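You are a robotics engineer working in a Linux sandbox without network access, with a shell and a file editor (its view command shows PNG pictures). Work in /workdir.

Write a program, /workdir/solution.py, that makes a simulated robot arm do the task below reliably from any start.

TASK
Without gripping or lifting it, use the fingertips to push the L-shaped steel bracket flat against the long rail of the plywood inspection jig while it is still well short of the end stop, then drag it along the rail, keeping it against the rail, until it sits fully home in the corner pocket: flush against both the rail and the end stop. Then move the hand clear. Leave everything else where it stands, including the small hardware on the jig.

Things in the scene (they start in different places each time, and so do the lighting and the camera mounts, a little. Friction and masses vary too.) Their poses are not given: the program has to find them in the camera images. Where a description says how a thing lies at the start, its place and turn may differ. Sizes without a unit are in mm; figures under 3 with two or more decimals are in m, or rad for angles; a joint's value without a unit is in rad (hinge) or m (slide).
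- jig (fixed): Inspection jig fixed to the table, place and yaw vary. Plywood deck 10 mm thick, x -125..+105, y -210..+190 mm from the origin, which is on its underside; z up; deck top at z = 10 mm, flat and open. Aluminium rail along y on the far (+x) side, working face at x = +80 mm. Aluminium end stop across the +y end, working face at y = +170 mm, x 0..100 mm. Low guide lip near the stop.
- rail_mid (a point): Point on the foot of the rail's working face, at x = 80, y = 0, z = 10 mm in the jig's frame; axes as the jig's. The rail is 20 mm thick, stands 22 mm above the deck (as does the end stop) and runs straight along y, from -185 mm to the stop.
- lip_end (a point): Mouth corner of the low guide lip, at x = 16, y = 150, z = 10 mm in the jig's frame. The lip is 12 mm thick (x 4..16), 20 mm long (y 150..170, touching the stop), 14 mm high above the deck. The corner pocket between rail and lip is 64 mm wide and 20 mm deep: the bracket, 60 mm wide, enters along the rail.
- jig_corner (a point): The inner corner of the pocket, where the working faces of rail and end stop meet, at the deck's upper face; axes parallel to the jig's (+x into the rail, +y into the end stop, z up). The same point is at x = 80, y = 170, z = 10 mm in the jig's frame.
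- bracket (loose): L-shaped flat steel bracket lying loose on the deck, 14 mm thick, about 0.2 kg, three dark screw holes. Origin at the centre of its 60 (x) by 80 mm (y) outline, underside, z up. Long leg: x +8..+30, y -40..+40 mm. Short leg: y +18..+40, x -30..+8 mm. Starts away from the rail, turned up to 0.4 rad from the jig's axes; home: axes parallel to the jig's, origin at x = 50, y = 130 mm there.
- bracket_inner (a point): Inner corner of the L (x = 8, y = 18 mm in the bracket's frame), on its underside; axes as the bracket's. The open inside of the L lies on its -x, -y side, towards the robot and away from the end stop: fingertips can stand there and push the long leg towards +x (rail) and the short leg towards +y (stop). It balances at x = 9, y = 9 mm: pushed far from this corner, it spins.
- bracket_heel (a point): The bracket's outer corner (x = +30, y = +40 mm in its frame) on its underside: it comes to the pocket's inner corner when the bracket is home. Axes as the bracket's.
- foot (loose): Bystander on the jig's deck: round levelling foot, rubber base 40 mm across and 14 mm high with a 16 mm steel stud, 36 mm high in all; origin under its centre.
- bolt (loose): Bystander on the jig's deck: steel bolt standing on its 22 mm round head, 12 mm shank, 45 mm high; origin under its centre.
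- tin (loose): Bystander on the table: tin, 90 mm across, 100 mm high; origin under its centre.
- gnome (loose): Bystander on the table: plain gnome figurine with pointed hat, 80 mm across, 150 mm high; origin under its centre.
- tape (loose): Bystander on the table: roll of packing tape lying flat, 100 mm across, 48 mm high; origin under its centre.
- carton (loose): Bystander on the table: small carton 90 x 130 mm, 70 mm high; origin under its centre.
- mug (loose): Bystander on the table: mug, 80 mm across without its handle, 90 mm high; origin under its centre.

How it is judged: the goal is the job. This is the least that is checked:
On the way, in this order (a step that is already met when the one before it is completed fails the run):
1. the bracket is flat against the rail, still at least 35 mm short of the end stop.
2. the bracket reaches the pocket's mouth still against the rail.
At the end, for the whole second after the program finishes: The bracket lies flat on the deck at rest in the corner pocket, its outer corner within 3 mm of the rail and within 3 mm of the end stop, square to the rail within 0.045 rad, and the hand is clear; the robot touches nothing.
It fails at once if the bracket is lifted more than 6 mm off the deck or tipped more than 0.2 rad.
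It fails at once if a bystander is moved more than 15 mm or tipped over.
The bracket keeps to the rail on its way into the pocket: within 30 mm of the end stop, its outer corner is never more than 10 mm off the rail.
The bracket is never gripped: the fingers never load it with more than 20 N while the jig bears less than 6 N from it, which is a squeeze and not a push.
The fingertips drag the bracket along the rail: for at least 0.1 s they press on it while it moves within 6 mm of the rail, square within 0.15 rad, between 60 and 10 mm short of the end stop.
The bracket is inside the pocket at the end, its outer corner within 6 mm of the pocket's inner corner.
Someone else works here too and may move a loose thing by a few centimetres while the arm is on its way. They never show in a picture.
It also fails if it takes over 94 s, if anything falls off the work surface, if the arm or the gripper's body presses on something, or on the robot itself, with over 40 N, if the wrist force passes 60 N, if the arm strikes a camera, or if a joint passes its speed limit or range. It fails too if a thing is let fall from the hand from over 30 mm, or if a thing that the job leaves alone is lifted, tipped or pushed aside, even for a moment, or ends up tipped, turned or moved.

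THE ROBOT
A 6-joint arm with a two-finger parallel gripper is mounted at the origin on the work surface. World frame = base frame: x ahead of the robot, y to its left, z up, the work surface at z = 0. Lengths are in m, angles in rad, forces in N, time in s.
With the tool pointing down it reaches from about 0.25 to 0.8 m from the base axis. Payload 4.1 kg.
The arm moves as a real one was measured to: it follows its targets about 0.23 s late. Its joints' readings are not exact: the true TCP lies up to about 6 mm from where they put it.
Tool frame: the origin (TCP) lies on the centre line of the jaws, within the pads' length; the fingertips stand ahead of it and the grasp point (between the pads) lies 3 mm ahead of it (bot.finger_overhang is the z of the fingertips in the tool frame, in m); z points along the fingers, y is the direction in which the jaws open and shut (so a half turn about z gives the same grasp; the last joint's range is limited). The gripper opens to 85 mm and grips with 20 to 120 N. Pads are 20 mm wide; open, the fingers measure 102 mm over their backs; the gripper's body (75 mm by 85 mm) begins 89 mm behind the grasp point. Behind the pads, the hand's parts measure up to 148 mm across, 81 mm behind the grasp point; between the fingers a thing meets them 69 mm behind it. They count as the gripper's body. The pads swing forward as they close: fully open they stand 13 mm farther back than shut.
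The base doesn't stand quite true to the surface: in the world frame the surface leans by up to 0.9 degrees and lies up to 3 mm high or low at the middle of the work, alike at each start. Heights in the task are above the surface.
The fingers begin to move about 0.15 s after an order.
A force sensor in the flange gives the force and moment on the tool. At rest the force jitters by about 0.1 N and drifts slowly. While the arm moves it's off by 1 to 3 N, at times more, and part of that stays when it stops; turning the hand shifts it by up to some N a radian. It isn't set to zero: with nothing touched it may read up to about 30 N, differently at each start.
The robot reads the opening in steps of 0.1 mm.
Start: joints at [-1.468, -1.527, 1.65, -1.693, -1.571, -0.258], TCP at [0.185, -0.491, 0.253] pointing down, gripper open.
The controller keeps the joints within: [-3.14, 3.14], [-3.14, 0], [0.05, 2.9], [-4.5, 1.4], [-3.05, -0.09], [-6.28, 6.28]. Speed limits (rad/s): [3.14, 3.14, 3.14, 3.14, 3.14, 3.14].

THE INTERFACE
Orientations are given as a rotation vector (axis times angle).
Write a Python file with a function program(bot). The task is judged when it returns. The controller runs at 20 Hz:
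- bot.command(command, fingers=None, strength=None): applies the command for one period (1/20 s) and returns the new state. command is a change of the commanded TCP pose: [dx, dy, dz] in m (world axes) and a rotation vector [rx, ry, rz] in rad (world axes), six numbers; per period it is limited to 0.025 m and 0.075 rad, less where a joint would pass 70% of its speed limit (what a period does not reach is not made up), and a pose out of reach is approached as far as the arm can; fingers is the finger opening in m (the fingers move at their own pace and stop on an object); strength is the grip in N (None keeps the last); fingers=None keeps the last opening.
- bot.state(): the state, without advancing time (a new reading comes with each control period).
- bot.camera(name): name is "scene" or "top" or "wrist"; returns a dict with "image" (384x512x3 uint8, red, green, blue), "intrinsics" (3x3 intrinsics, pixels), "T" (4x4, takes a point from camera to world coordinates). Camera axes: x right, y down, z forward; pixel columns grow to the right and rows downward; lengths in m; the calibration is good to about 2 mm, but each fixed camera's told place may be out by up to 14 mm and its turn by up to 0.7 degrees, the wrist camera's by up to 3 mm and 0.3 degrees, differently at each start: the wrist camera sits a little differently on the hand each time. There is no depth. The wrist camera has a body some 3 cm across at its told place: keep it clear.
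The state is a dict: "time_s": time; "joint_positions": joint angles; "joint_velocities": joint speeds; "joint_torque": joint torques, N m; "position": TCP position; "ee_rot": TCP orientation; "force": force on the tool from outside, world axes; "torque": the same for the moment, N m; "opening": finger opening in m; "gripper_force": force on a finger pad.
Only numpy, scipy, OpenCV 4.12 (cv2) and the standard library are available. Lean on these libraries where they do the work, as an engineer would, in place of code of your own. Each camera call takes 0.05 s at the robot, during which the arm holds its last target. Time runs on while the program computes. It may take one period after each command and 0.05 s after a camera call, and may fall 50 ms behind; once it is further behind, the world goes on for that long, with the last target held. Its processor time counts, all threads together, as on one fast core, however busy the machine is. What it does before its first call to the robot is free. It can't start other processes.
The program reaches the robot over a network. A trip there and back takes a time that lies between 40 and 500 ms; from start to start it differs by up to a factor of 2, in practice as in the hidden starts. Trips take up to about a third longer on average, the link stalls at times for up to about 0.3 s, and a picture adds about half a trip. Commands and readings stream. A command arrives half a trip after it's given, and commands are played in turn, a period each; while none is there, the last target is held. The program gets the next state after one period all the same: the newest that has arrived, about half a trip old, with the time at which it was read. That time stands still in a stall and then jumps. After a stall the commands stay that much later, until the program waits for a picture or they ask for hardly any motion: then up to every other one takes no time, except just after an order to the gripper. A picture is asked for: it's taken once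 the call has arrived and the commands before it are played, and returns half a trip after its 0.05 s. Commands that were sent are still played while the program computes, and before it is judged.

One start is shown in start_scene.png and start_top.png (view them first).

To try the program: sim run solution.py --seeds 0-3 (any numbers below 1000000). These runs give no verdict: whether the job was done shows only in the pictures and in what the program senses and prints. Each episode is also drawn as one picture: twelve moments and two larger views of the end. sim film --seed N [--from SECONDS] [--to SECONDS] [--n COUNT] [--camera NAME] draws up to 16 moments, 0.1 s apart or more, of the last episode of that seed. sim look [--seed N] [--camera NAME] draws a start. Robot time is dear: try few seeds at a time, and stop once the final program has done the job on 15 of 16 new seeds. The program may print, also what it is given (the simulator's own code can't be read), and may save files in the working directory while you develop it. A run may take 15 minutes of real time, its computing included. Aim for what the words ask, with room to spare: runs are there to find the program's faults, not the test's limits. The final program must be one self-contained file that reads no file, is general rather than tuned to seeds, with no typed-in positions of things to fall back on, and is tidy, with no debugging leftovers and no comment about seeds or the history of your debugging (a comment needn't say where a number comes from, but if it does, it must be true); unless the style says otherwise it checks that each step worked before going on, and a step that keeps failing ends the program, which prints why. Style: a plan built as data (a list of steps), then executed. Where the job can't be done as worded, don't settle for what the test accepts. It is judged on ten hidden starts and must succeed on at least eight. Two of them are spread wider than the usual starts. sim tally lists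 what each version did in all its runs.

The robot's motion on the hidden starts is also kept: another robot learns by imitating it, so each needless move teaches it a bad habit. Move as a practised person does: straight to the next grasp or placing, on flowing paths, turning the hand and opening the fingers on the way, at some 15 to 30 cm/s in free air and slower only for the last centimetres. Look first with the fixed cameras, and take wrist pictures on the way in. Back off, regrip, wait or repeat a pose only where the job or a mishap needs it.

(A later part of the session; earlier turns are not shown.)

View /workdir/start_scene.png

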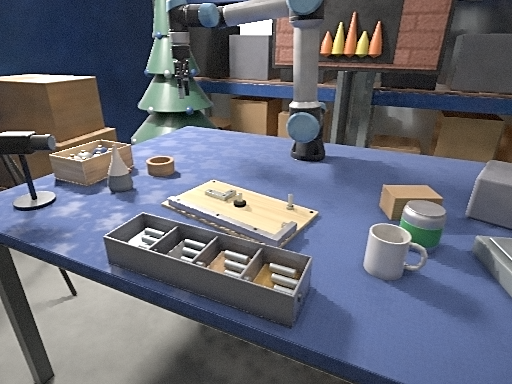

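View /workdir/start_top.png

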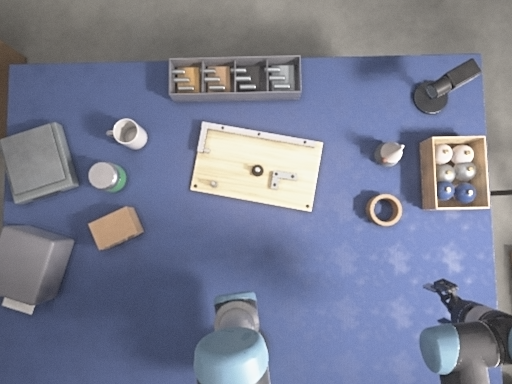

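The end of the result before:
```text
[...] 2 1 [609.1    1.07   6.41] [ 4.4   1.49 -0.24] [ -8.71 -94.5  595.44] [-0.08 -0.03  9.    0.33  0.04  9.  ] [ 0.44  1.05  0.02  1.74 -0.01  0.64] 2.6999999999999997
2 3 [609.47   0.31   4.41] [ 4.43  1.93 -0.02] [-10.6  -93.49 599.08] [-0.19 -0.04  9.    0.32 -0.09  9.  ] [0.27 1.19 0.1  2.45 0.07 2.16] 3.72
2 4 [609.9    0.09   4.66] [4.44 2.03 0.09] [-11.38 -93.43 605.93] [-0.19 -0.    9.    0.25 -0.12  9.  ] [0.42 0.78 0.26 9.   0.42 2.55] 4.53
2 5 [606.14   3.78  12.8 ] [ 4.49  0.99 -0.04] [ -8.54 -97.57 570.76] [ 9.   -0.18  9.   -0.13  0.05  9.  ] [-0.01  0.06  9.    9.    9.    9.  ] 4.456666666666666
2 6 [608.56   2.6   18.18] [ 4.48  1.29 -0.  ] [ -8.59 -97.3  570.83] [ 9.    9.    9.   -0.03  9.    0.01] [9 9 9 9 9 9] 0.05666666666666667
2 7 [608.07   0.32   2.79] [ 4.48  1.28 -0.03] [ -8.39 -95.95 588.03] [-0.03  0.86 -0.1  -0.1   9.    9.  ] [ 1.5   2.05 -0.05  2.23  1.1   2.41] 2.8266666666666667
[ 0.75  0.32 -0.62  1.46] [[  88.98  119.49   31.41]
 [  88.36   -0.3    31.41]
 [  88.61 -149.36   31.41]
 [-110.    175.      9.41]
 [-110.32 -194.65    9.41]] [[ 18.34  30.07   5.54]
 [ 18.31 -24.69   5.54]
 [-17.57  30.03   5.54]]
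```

```bash
cd /workdir; sed -n '1,/obs.append/p' bundle.py | sed 's/^        print(si.*//' > b0.py; cat > ov.py <<'E'
from b0 import *
o=[]
for n in (0,6,17,20):
    si,i,v,J,b,e,eb,dj,db=obs[n]
    im=cv2.resize(v.im[...,::-1],None,fx=2,fy=2,interpolation=cv2.INTER_CUBIC)
    def pt(P,c):
        for p in P: cv2.circle(im,tuple(np.round((p*2+.5)*8).astype(int)),12,c,-1,cv2.LINE_AA,3)
    pt(e[1],(0,255,0));pt(eb[1],(0,255,0));pt(dj[1],(0,255,0));pt(db[1],(0,255,0))
    pt(v.proj(J,JD),(0,0,255));pt(v.proj(J@B(b),BD),(0,0,255))
    o.append(im)
    for q in (0,1,3):
        p=e[1][e[3]==q]
        if len(p)>5:
            p=p-p.mean(0);u=np.linalg.svd(p)[2];print(n,q,p@u[1])
cv2.imwrite('m.png',np.vstack([np.hstack(o[:2]),np.hstack(o[2:])]))
E
python3 ov.py
```

View /workdir/m.png

```text
0 0 [-0.13 -0.1  -0.17  0.04 -0.58 -0.54 -0.18 -0.17  0.17  1.85  1.12  0.07 -0.57 -0.87  0.05]
0 1 [ 0.28 -0.04 -0.06  0.18  0.2  -0.11 -0.09 -0.11 -0.05 -0.02 -0.08 -0.04 -0.07 -0.07 -0.05 -0.29  0.   -0.03 -0.04  0.3  -0.    0.03  0.02  0.04 -0.01  0.05  0.04]
0 3 [ 0.07 -0.08  0.14 -0.04  0.13  0.    0.1  -0.02 -0.23 -0.04  0.13  0.13 -0.17 -0.41  0.06  0.31 -0.48 -0.24 -0.16 -0.37 -0.52 -0.04  2.88 -0.1   0.04 -0.14 -0.51 -0.45]
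6 0 [ 0.98 -0.16 -0.19 -0.22 -0.24 -0.32 -0.03  0.01 -0.03 -0.4  -0.09 -0.06  0.36  0.37]
6 3 [-0.24 -0.18 -0.11  0.47  0.54 -0.08  0.09 -0.16 -0.21 -0.32  0.19 -0.31  0.39  0.92 -0.27  0.33  0.16 -0.41 -0.17 -0.17 -0.21 -0.22  0.61  0.01  0.15 -0.08 -0.49 -0.26
 -0.28  0.07 -0.12 -0.49 -0.15 -0.52  0.04 -0.1   0.5   0.52  0.27 -0.02  0.25  0.27 -0.22]
17 0 [-0.11 -0.12 -0.14 -0.14  0.24  0.23  0.24  0.23  0.56 -0.99]
17 1 [ 0.09 -0.08  0.01 -0.18 -0.07  0.08  0.2   0.07  0.18 -0.09 -0.03 -0.22 -0.02 -0.25  0.3 ]
17 3 [ 0.   -0.3   0.31 -0.08  0.02 -0.24  0.08  0.41  0.13 -0.13 -0.26 -0.18 -0.02  0.14  0.15  0.02  0.12 -0.06  0.09 -0.23]
20 0 [ 0.61 -0.13 -0.13 -0.13 -0.12 -0.1  -0.09 -0.08 -0.06 -0.03 -0.04 -0.03 -0.01  0.31  0.03]
20 1 [ 0.4  -0.09 -0.32 -0.25 -0.15  0.41]
20 3 [-0.18 -0.2  -0.31  0.33  0.6   0.46  0.19  0.09  0.04 -0.27 -0.15 -0.19 -0.21  0.23 -0.57  0.46  0.07  0.3  -0.14 -0.21  0.03 -0.05 -0.13 -0.17  0.08  0.18  0.06 -0.22
  0.02 -0.01 -0.14 -0.07 -0.71 -0.14 -0.2   0.15 -0.32  0.53  0.35 -0.05  0.07  0.05  0.39]
```

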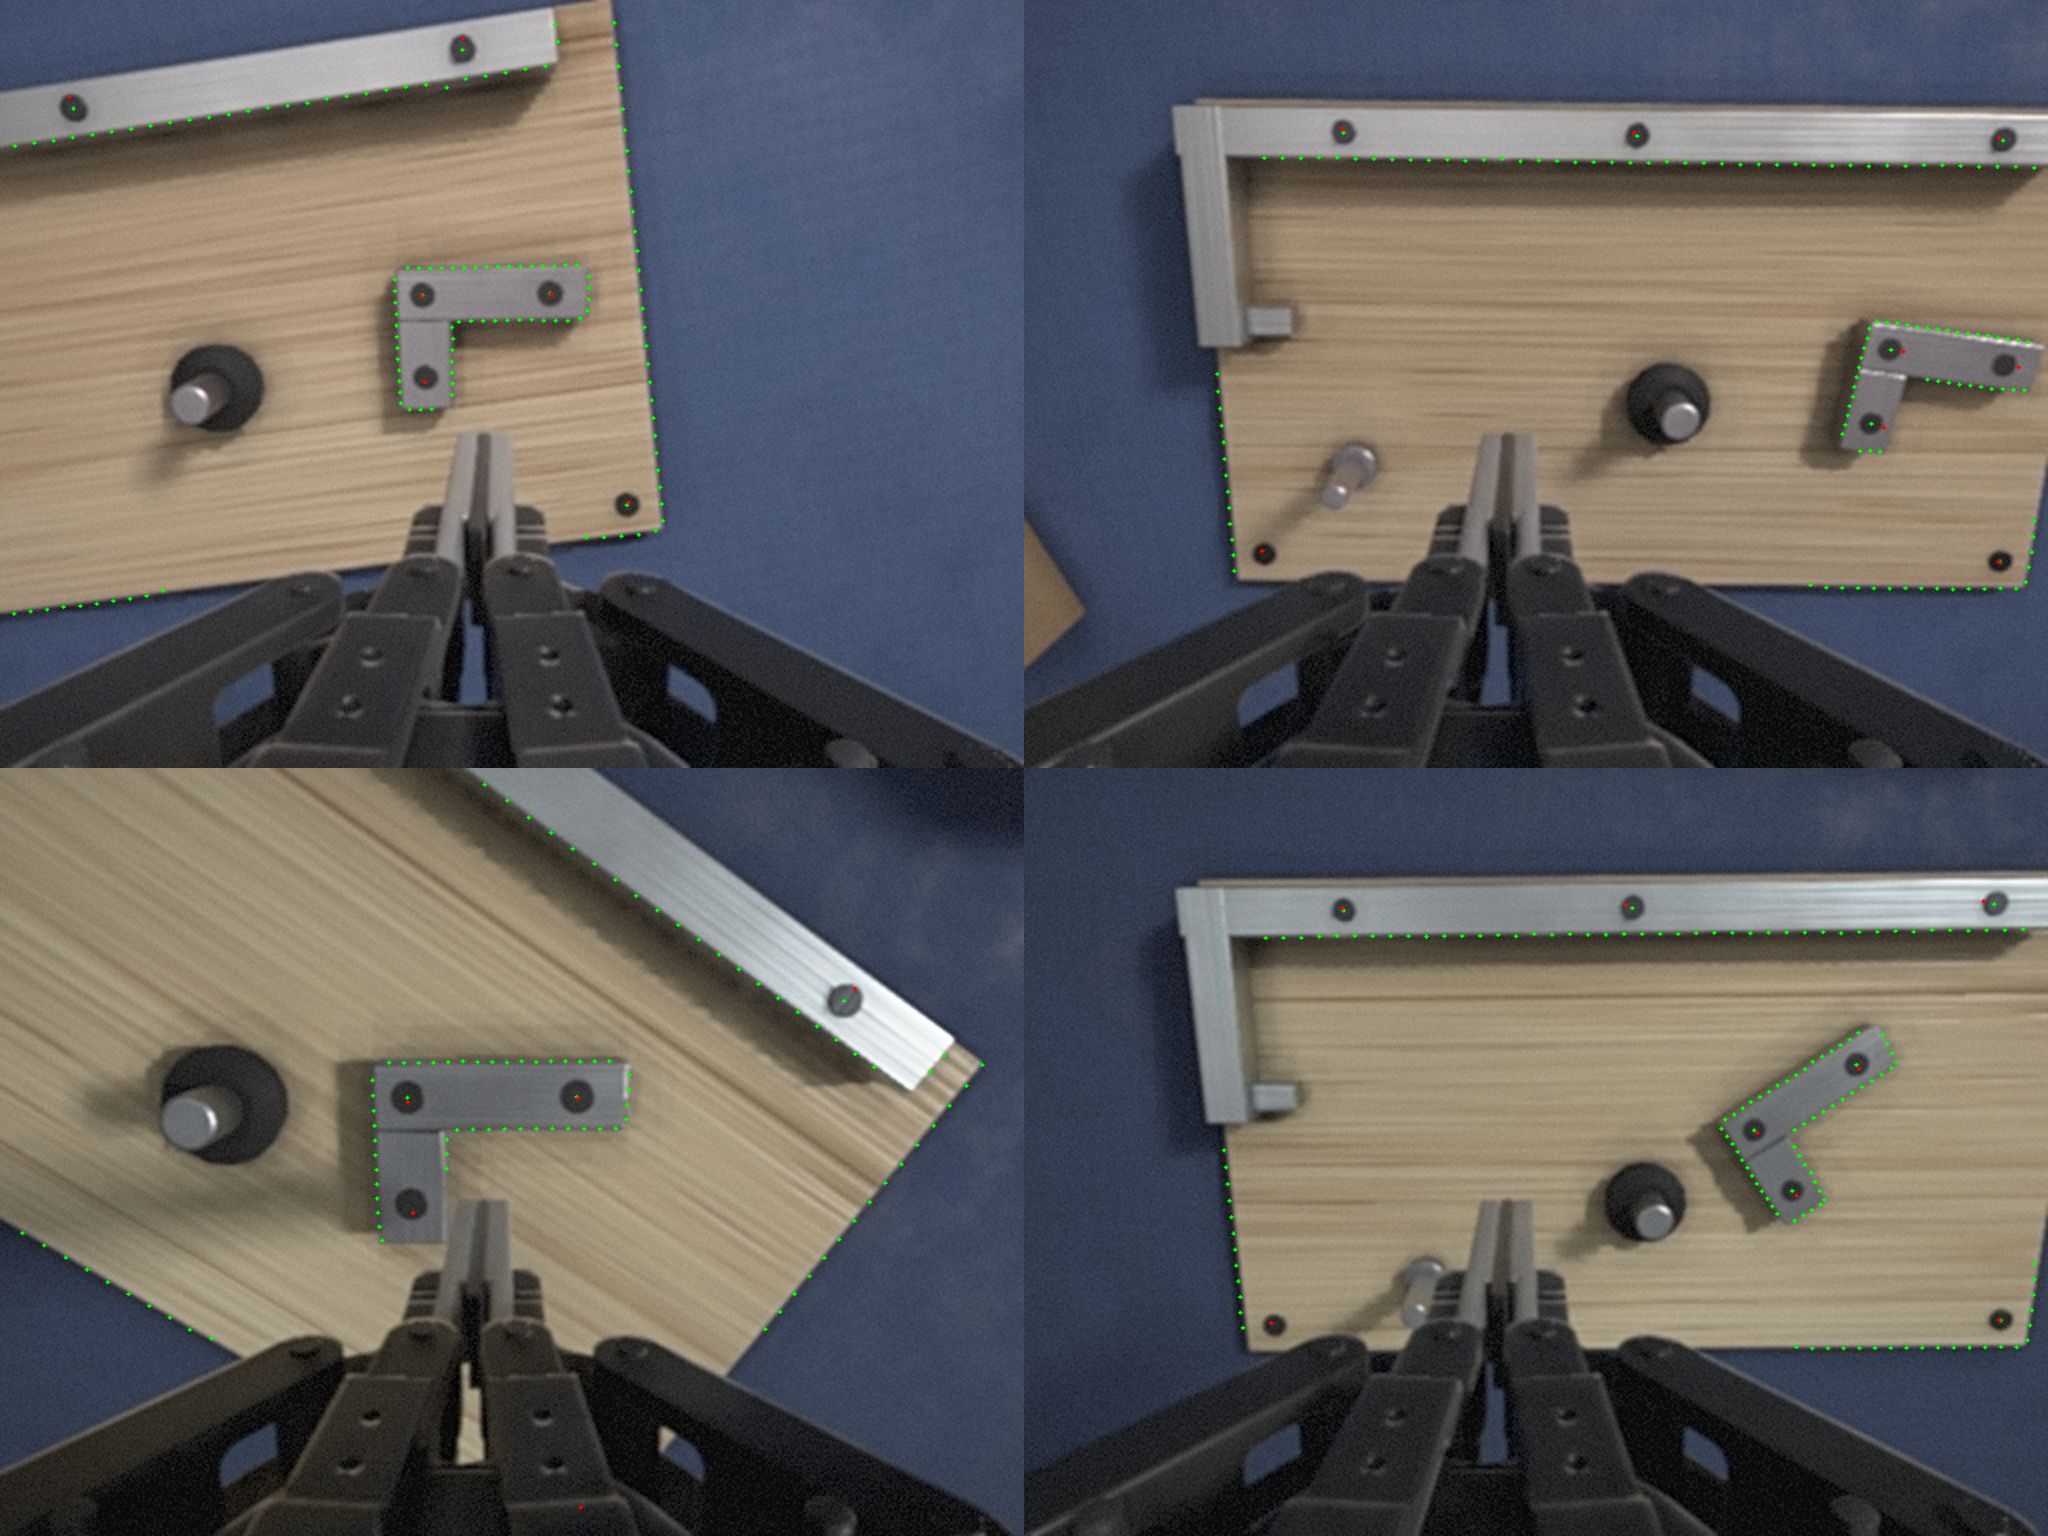

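```bash
cd /workdir; sed -i 's/,10,32,1)/,32,32,1)/g; s/,0,14,1)/,14,14,1)/' vis.py; sed -i 's/max_nfev=25/max_nfev=60/' bundle.py; python3 bundle.py
```

```text
0 2 [459.03  57.38   9.99] [-3.49  0.15 -0.08] [ -21.39 -144.52 -122.67] 71 53 [1 2 4] [0 1 2] 0.35052547547252355
0 1 [458.8   57.28   9.69] [-3.48  0.27 -0.26] [ -21.41 -144.64 -123.14] 70 54 [1 2 4] [0 1 2] 0.4360051532165815
0 3 [458.97  57.72   8.4 ] [-3.49  0.46 -0.16] [ -21.65 -144.55 -125.93] 45 50 [] [0 1 2] 0.41609792448601085
0 4 [459.08  57.64   8.25] [-3.5   0.63 -0.03] [ -21.84 -144.29 -127.47] 42 48 [] [0 1 2] 0.4145958613943452
0 5 [460.2   58.62  12.67] [-3.52  0.64 -0.2 ] [ -22.09 -146.37 -127.16] 38 1 [2] [] 0.2028708271665652
0 6 [461.86  58.58  12.64] [-3.46  0.65 -0.19] [ -22.09 -146.37 -127.16] 25 0 [0] [] 0.2504653222872182
0 7 [460.55  58.23   9.6 ] [-3.59  1.    0.66] [ -20.9  -144.32 -129.06] 79 52 [0 1 2 4] [0 1 2] 0.4544361844376339
1 2 [518.49 -74.62   3.99] [-6.23  0.33 -0.19] [  14.18 -140.79 -171.17] 58 54 [1 2] [0 1 2] 0.4122832036049044
1 1 [518.3  -74.94   2.57] [-6.25  0.39 -0.3 ] [  13.8  -140.46 -167.29] 58 54 [1 2] [0 1 2] 0.44201906319204504
1 3 [518.13 -74.08   2.26] [-6.24  0.6  -0.5 ] [  13.97 -140.83 -168.42] 50 50 [2] [0 1] 0.45923446465218715
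1 4 [518.18 -74.04   1.29] [-6.28  0.71 -0.74] [  13.72 -140.86 -171.28] 48 49 [2] [0 1] 0.4342249157177632
1 5 [518.74 -73.27   2.31] [-6.18  0.68 -1.02] [  13.51 -141.28 -173.09] 41 27 [2] [] 0.329286004491712
1 6 [519.08 -71.41   2.29] [-6.37  0.67 -1.04] [  13.51 -141.28 -173.09] 26 0 [0] [] 0.20597384702681168
1 7 [519.67 -71.85   4.22] [-6.39  0.92 -0.28] [  13.92 -142.49 -168.14] 77 49 [0 1 2 4] [0 1 2] 0.34539278114947886
2 2 [604.85  -0.49   3.92] [ 4.68  0.1  -0.43] [ -5.59 -93.3  596.33] 70 52 [2] [0 1 2] 0.3862288069624121
2 1 [604.92  -0.47   3.96] [ 4.62  0.28 -0.49] [ -5.77 -93.47 593.34] 69 54 [2] [0 1 2] 0.42147529100840825
2 3 [604.95  -0.36   3.3 ] [ 4.57  0.48 -0.31] [ -6.19 -92.99 593.85] 51 49 [2] [0 1] 0.4310331728955167
2 4 [605.07  -0.55   3.22] [ 4.57  0.58 -0.29] [ -6.41 -92.66 595.59] 47 46 [2] [0 1] 0.44342118533371305
2 5 [605.28   2.81   9.36] [ 4.54  0.5  -0.61] [ -5.45 -96.4  571.78] 47 6 [1 2] [] 0.2309669097875771
2 6 [607.1    0.33   9.35] [ 4.61  0.52 -0.59] [ -5.45 -96.4  571.78] 26 0 [0] [] 0.23799476044180945
2 7 [605.85  -0.24   5.44] [4.5  0.83 0.49] [ -5.65 -92.29 591.  ] 80 54 [0 1 2 4] [0 1 2] 0.4075123731901796
0 2 [457.55  56.76  -5.34] [-3.48  0.69 -0.4 ] [ -21.86 -144.52 -124.16] [-0.04 -0.09  9.    0.09  0.19  9.  ] [ 0.31 -0.05 -0.31 -0.34 -0.19 -0.35] 0.38666666666666666
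0 1 [457.31  56.71  -5.78] [-3.44  0.76 -0.57] [ -21.92 -144.56 -125.56] [-0.11 -0.05  9.    0.09  0.17  9.  ] [ 0.43 -0.11 -0.35 -0.31 -0.59 -0.66] 0.36333333333333334
0 3 [458.01  57.4   -3.44] [-3.55  0.75 -0.65] [ -21.92 -144.92 -123.73] [ 9.   -0.04  9.   -0.04  0.11  9.  ] [ 0.65 -0.1  -0.22 -0.09 -2.03 -0.31] 0.09000000000000001
0 4 [458.04  57.41  -1.02] [-3.41  0.06  0.05] [ -21.95 -144.45 -128.77] [ 9.   -0.05  9.    0.02  9.    9.  ] [ 0.49 -0.14 -0.09 -0.32 -0.61 -0.45] 0.17333333333333334
0 5 [458.    56.27  -8.64] [-3.36 -0.5  -1.42] [ -21.76 -143.87 -127.1 ] [ 9.   -0.01  9.    0.03 -0.19  9.  ] [ 9.  9. -0.  9.  9.  9.] 0.13999999999999999
0 6 [459.68  60.5   -6.06] [-3.83  0.14  2.27] [ -22.09 -146.37 -127.16] [9.   9.   9.   0.01 9.   0.13] [9 9 9 9 9 9] 0.049999999999999996
0 7 [459.43  57.83  -5.25] [-3.64  0.23  0.4 ] [ -21.33 -144.68 -123.97] [-0.24  0.5   0.11 -0.08  9.   -0.23] [ 0.56 -0.66  0.03  0.23 -0.38 -0.8 ] 0.24333333333333332
1 2 [516.94 -74.84 -11.01] [-6.24  0.35 -0.99] [  14.01 -141.15 -167.63] [ 9.   -0.03  9.    0.    0.67  9.  ] [ 0.05  0.14 -0.2   0.26 -0.88  0.37] 0.47
1 1 [516.83 -75.02 -11.41] [-6.24  0.17 -1.09] [  13.8  -141.   -167.48] [ 9.   -0.03  9.   -0.07  1.    9.  ] [-0.19  0.35 -0.13  0.51 -0.7   0.54] 0.18999999999999997
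1 3 [517.   -74.27  -9.81] [-6.23  0.46 -1.07] [  13.73 -141.13 -165.97] [ 9.   -0.01  9.   -0.1   0.63  9.  ] [-0.17  0.23 -0.27  0.18 -0.91  0.52] 0.3833333333333333
1 4 [517.28 -74.25  -9.69] [-6.23  0.11 -1.14] [  13.48 -141.07 -168.84] [ 9.    0.    9.   -0.06  0.92  9.  ] [-0.37  0.2  -0.13 -0.05 -0.6   0.57] 0.51
1 5 [517.71 -73.91  -8.85] [-6.21  0.14 -0.97] [  13.29 -141.   -174.03] [9.   0.01 9.   0.05 0.51 9.  ] [-0.45  0.11 -0.03  9.    9.    0.98] 0.09333333333333334
1 6 [519.98 -72.79  -4.68] [-6.43 -1.68 -1.09] [  13.51 -141.28 -173.09] [ 9.    9.    9.    0.05  9.   -0.11] [9 9 9 9 9 9] 0.03333333333333333
1 7 [518.1  -73.74  -9.05] [-6.38  0.33  0.11] [  13.83 -140.74 -170.62] [ 0.04  2.2  -0.18 -0.07  9.   -0.24] [ 9.   -0.14 -0.1  -0.35 -0.55 -0.55] 0.4266666666666667
2 2 [604.41  -1.76  -9.47] [ 4.66 -0.19 -0.32] [ -5.74 -93.37 593.94] [-0.03 -0.03  9.   -0.04 -0.07  9.  ] [-0.4   0.53 -0.22  0.57 -0.71  0.49] 0.08333333333333333
2 1 [604.45  -1.91  -9.68] [ 4.57  0.19 -0.36] [ -5.99 -93.27 593.5 ] [-0.06 -0.03  9.   -0.01 -0.06  9.  ] [-0.42  0.72 -0.18  0.72 -0.85  0.39] 0.11666666666666665
2 3 [604.76  -1.24  -7.51] [ 4.48  0.23 -0.14] [ -6.37 -93.16 596.44] [-0.   -0.03  9.    0.06 -0.09  9.  ] [-0.37  0.7  -0.06  0.67 -1.07  0.6 ] 0.37999999999999995
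2 4 [604.96  -1.18  -6.84] [ 4.45  0.31 -0.16] [ -6.59 -93.07 597.2 ] [-0.04 -0.    9.    0.05  0.02  9.  ] [-0.23  0.46 -0.02  1.63 -1.06  0.83] 0.4466666666666667
2 5 [603.77  -0.72  -6.9 ] [ 4.51 -0.01 -0.23] [ -6.63 -93.73 571.48] [9.   0.03 9.   0.06 0.82 9.  ] [0.04 0.   9.   9.   9.   9.  ] 0.09333333333333334
2 6 [605.02   0.52  -2.9 ] [4.46 1.1  0.17] [ -5.45 -96.4  571.78] [ 9.    9.    9.    0.04  9.   -0.01] [9 9 9 9 9 9] 0.01
2 7 [604.81  -0.78  -9.56] [ 4.42 -0.01  0.27] [ -5.85 -92.91 595.71] [-0.04  0.36 -0.16 -0.07  9.   -0.53] [-0.13  0.04 -0.32  0.17 -0.44  0.29] 0.53
[ 0.75  4.33 -0.92  1.94] [[  89.91  120.59   33.52]
 [  90.13    0.78   33.52]
 [  90.03 -149.52   33.52]
 [-446.13  479.3    11.52]
 [-109.17 -193.89   11.52]] [[ 18.84  28.99  15.25]
 [ 18.82 -23.89  15.25]
 [-16.07  28.97  15.25]]
```

```bash
cd /workdir; sed -i 's/^JD=.*/JD=np.array([[90,120,33],[90,0,33],[90,-150,33],[-110,175,11],[-110,-195,11]])*MM/; s/^BD=.*/BD=np.array([[19,29,14.5],[19,-24,14.5],[-16,29,14.5]])*MM/' b0.py; cat > b2.py <<'E'
from b0 import *
import sys
def full(x,show=False):
    k=x[:4]*[1,1,100,100];jd=JD.copy();jd[:,:2]+=x[4:14].reshape(5,2);bd=BD.copy();bd[:,:2]+=x[14:20].reshape(3,2);jd[:,2]+=x[20];bd[:,2]+=x[21];R=[x[:4]*KW,x[4:22]/.0005]
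    for n,(si,i,v,J,b,e,eb,dj,db) in enumerate(obs):
        J,b=obs[si*7][3:5];z=x[22+9*si:31+9*si];y=x[49+6*n:55+6*n];v.k=k
        F=v.T@nudge(y)@np.linalg.inv(v.T)@J@nudge(z);G=F@B(b+z[6:])
        r=[((v.proj(F,e[0])-e[1])*e[2]).sum(1),((v.proj(G,eb[0])-eb[1])*eb[2]).sum(1)*.5,10*(v.proj(F,jd[dj[0]])-dj[1]).ravel(),10*(v.proj(G,bd[db[0]])-db[1]).ravel(),y/np.array([.0005]*3+[.001]*3)/(4 if i in(1,3) else 1)];R+=r
        if show: print(si,i,F[:3,3]*1e3,np.degrees(Rotation.from_matrix(F[:3,:3]).as_euler('zyx')),y*1e3,np.array([np.median(r[0][e[3]==q]) if (e[3]==q).any() else 9 for q in range(6)]),np.abs(np.r_[r[2],r[3]]).max().round(1)/10)
    if show: print(k*[100,100,1,1],jd*1e3,bd*1e3)
    return np.concatenate(R)
for KW in ([10,30,25,25],[1e5]*4):
    r=least_squares(full,np.zeros(49+6*len(obs)),loss='soft_l1',f_scale=1,x_scale=1e-3,max_nfev=20);full(r.x,True);print(r.cost)
E
python3 b2.py
```

```text
0 2 [459.07  57.48   8.69] [-3.55  0.26 -0.12] [ 0.57  0.29  0.19 -0.44  0.41  0.23] [-0.58 -0.36  9.    0.17  0.35  9.  ] 0.2
0 1 [458.89  57.42   8.58] [-3.54  0.26 -0.13] [ 0.65  0.42  0.32 -0.39  0.5   0.2 ] [-0.62 -0.42  9.    0.21  0.38  9.  ] 0.25
0 3 [458.96  57.79   8.81] [-3.54  0.24 -0.11] [ 0.39  0.56  0.16 -0.16  0.12  0.05] [ 9.   -0.02  9.    0.03  0.89  9.  ] 0.05
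0 4 [459.    57.83   8.78] [-3.54  0.24 -0.11] [ 0.34  0.52  0.19 -0.17  0.13  0.07] [9.   0.07 9.   0.16 9.   9.  ] 0.08
0 5 [459.58  57.72   8.67] [-3.55  0.24 -0.11] [ 0.35  0.03  0.17 -0.01  0.1   0.19] [ 9.   -0.07  9.    0.39  0.78  9.  ] 0.13
0 6 [461.23  59.82   8.13] [-3.53  0.22 -0.08] [-1.76 -1.5   0.28  0.31 -0.33 -0.28] [ 9.    9.    9.    0.54  9.   -0.62] 0.12
0 7 [461.08  58.92   9.26] [-3.53  0.24 -0.09] [-0.81 -1.25 -0.74 -0.04 -0.29 -0.15] [-0.51  0.04 -0.77 -0.27  9.   -1.02] 0.22000000000000003
1 2 [518.4  -74.32   4.53] [-6.21  0.4  -0.26] [ 0.86  0.16 -0.03 -0.11  0.43 -0.04] [ 9.   -0.16  9.   -0.06  1.07  9.  ] 0.09
1 1 [518.27 -74.39   4.32] [-6.22  0.4  -0.26] [ 0.96  0.2   0.18 -0.12  0.46  0.07] [ 9.   -0.3   9.   -0.19  1.22  9.  ] 0.09
1 3 [518.17 -73.78   4.26] [-6.19  0.39 -0.24] [ 0.45  0.4   0.33 -0.11  0.28 -0.48] [ 9.    0.04  9.   -0.22  1.42  9.  ] 0.1
1 4 [518.22 -73.67   4.34] [-6.2   0.39 -0.24] [ 0.36  0.41  0.26 -0.14  0.19 -0.3 ] [ 9.    0.06  9.   -0.28  1.75  9.  ] 0.12
1 5 [518.9  -73.15   4.48] [-6.23  0.38 -0.23] [-0.23  0.    0.03 -0.01 -0.06  0.18] [ 9.   -0.14  9.    0.38  1.17  9.  ] 0.06999999999999999
1 6 [519.81 -71.51   4.04] [-6.22  0.37 -0.22] [-1.9  -0.77  0.21  0.2  -0.38  0.01] [ 9.    9.    9.    0.16  9.   -1.09] 0.04
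1 7 [519.78 -72.7    5.76] [-6.23  0.4  -0.24] [-0.84 -0.6  -1.42 -0.21  0.08  0.22] [-0.3   1.62 -0.66 -0.19  9.   -1.2 ] 0.27
2 2 [605.21  -0.15   4.14] [ 4.58  0.09 -0.39] [ 0.24  0.22  0.11 -0.16  0.1  -0.07] [-0.22 -0.19  9.   -0.38  0.21  9.  ] 0.08
2 1 [605.11  -0.24   4.2 ] [ 4.56  0.1  -0.39] [ 0.26  0.38  0.08 -0.18  0.01  0.26] [-0.25 -0.16  9.   -0.17  0.32  9.  ] 0.15
2 3 [604.77   0.22   3.62] [ 4.58  0.1  -0.38] [-0.26  0.25  0.67 -0.07 -0.19  0.02] [-0.06 -0.04  9.    0.23  0.43  9.  ] 0.02
2 4 [604.73   0.31   3.84] [ 4.58  0.1  -0.38] [-0.35  0.28  0.45 -0.06 -0.18 -0.05] [ 0.16 -0.02  9.    0.38  0.72  9.  ] 0.05
2 5 [604.87   0.25   4.7 ] [ 4.57  0.1  -0.37] [ 0.02  0.51 -0.36 -0.1  -0.21  0.08] [9.   0.32 9.   0.27 1.64 9.  ] 0.32999999999999996
2 6 [606.35   1.32   3.88] [ 4.58  0.08 -0.37] [-0.96 -1.1  -0.    0.25 -0.23 -0.12] [ 9.    9.    9.    0.22  9.   -0.04] 0.02
2 7 [606.29   0.55   4.81] [ 4.52  0.06 -0.36] [-0.07 -0.68 -0.85  0.58 -0.54  0.84] [-0.12  0.23 -1.2  -0.27  9.   -1.02] 0.35
[ 0.02  0.08 -0.01  0.  ] [[  90.06  119.75   33.03]
 [  90.06   -0.03   33.03]
 [  89.94 -149.4    33.03]
 [-110.    175.     11.03]
 [-109.68 -194.49   11.03]] [[ 18.82  29.03  14.83]
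 [ 18.74 -23.71  14.83]
 [-16.09  29.12  14.83]]
210.2695923563665
0 2 [459.12  57.47   8.91] [-3.55  0.27 -0.12] [ 0.57  0.29  0.15 -0.45  0.4   0.24] [-0.61 -0.36  9.    0.17  0.35  9.  ] 0.2
0 1 [458.94  57.41   8.79] [-3.54  0.27 -0.13] [ 0.65  0.42  0.27 -0.4   0.5   0.22] [-0.64 -0.42  9.    0.22  0.39  9.  ] 0.24
0 3 [459.    57.79   8.99] [-3.54  0.25 -0.11] [ 0.39  0.56  0.16 -0.16  0.12  0.05] [ 9.   -0.02  9.    0.04  0.9   9.  ] 0.05
0 4 [459.04  57.82   8.94] [-3.54  0.25 -0.11] [ 0.35  0.52  0.2  -0.17  0.14  0.07] [9.   0.06 9.   0.16 9.   9.  ] 0.08
0 5 [459.62  57.71   8.84] [-3.55  0.24 -0.11] [ 0.35  0.03  0.17 -0.01  0.1   0.19] [ 9.   -0.06  9.    0.39  0.79  9.  ] 0.13
0 6 [461.26  59.82   8.3 ] [-3.53  0.22 -0.08] [-1.76 -1.49  0.29  0.31 -0.33 -0.29] [ 9.    9.    9.    0.54  9.   -0.62] 0.12
0 7 [461.14  58.91   9.51] [-3.53  0.24 -0.09] [-0.81 -1.25 -0.82 -0.05 -0.27 -0.16] [-0.52  0.01 -0.8  -0.27  9.   -1.01] 0.22999999999999998
1 2 [518.45 -74.34   4.74] [-6.21  0.4  -0.26] [ 0.86  0.16 -0.08 -0.11  0.43 -0.03] [ 9.   -0.16  9.   -0.06  1.08  9.  ] 0.1
1 1 [518.33 -74.41   4.54] [-6.22  0.4  -0.26] [ 0.96  0.2   0.13 -0.12  0.46  0.08] [ 9.   -0.3   9.   -0.19  1.22  9.  ] 0.09
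1 3 [518.21 -73.79   4.44] [-6.19  0.39 -0.24] [ 0.45  0.4   0.33 -0.12  0.28 -0.49] [ 9.    0.04  9.   -0.21  1.43  9.  ] 0.1
1 4 [518.26 -73.68   4.51] [-6.2   0.39 -0.24] [ 0.36  0.41  0.27 -0.14  0.19 -0.3 ] [ 9.    0.06  9.   -0.28  1.76  9.  ] 0.12
1 5 [518.94 -73.16   4.65] [-6.23  0.39 -0.24] [-0.23  0.    0.03 -0.01 -0.06  0.19] [ 9.   -0.14  9.    0.38  1.18  9.  ] 0.06999999999999999
1 6 [519.85 -71.51   4.21] [-6.23  0.37 -0.22] [-1.91 -0.76  0.21  0.2  -0.39  0.01] [ 9.    9.    9.    0.16  9.   -1.1 ] 0.04
1 7 [519.84 -72.71   6.01] [-6.23  0.4  -0.24] [-0.85 -0.6  -1.5  -0.22  0.09  0.22] [-0.31  1.59 -0.69 -0.18  9.   -1.19] 0.29
2 2 [605.25  -0.13   4.37] [ 4.59  0.1  -0.39] [ 0.23  0.22  0.06 -0.17  0.1  -0.08] [-0.23 -0.19  9.   -0.38  0.21  9.  ] 0.08
2 1 [605.15  -0.21   4.43] [ 4.57  0.1  -0.39] [ 0.25  0.38  0.04 -0.18  0.    0.25] [-0.26 -0.16  9.   -0.17  0.32  9.  ] 0.16
2 3 [604.79   0.24   3.81] [ 4.58  0.1  -0.38] [-0.27  0.25  0.67 -0.08 -0.2   0.01] [-0.07 -0.04  9.    0.23  0.43  9.  ] 0.03
2 4 [604.75   0.33   4.02] [ 4.58  0.1  -0.38] [-0.36  0.28  0.46 -0.06 -0.18 -0.06] [ 0.14 -0.04  9.    0.38  0.72  9.  ] 0.05
2 5 [604.9    0.25   4.87] [ 4.57  0.1  -0.37] [ 0.04  0.5  -0.35 -0.1  -0.21  0.09] [9.   0.32 9.   0.27 1.66 9.  ] 0.32
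2 6 [606.39   1.33   4.06] [ 4.58  0.08 -0.37] [-0.95 -1.11 -0.    0.26 -0.23 -0.12] [ 9.    9.    9.    0.21  9.   -0.05] 0.02
2 7 [606.34   0.56   5.07] [ 4.53  0.06 -0.36] [-0.06 -0.68 -0.93  0.58 -0.53  0.84] [-0.13  0.21 -1.23 -0.26  9.   -1.01] 0.35
[0. 0. 0. 0.] [[  90.06  119.75   33.04]
 [  90.06   -0.01   33.04]
 [  89.94 -149.39   33.04]
 [-110.    175.     11.04]
 [-109.68 -194.5    11.04]] [[ 18.82  29.03  14.84]
 [ 18.74 -23.71  14.84]
 [-16.09  29.12  14.84]]
211.59138277347284
```

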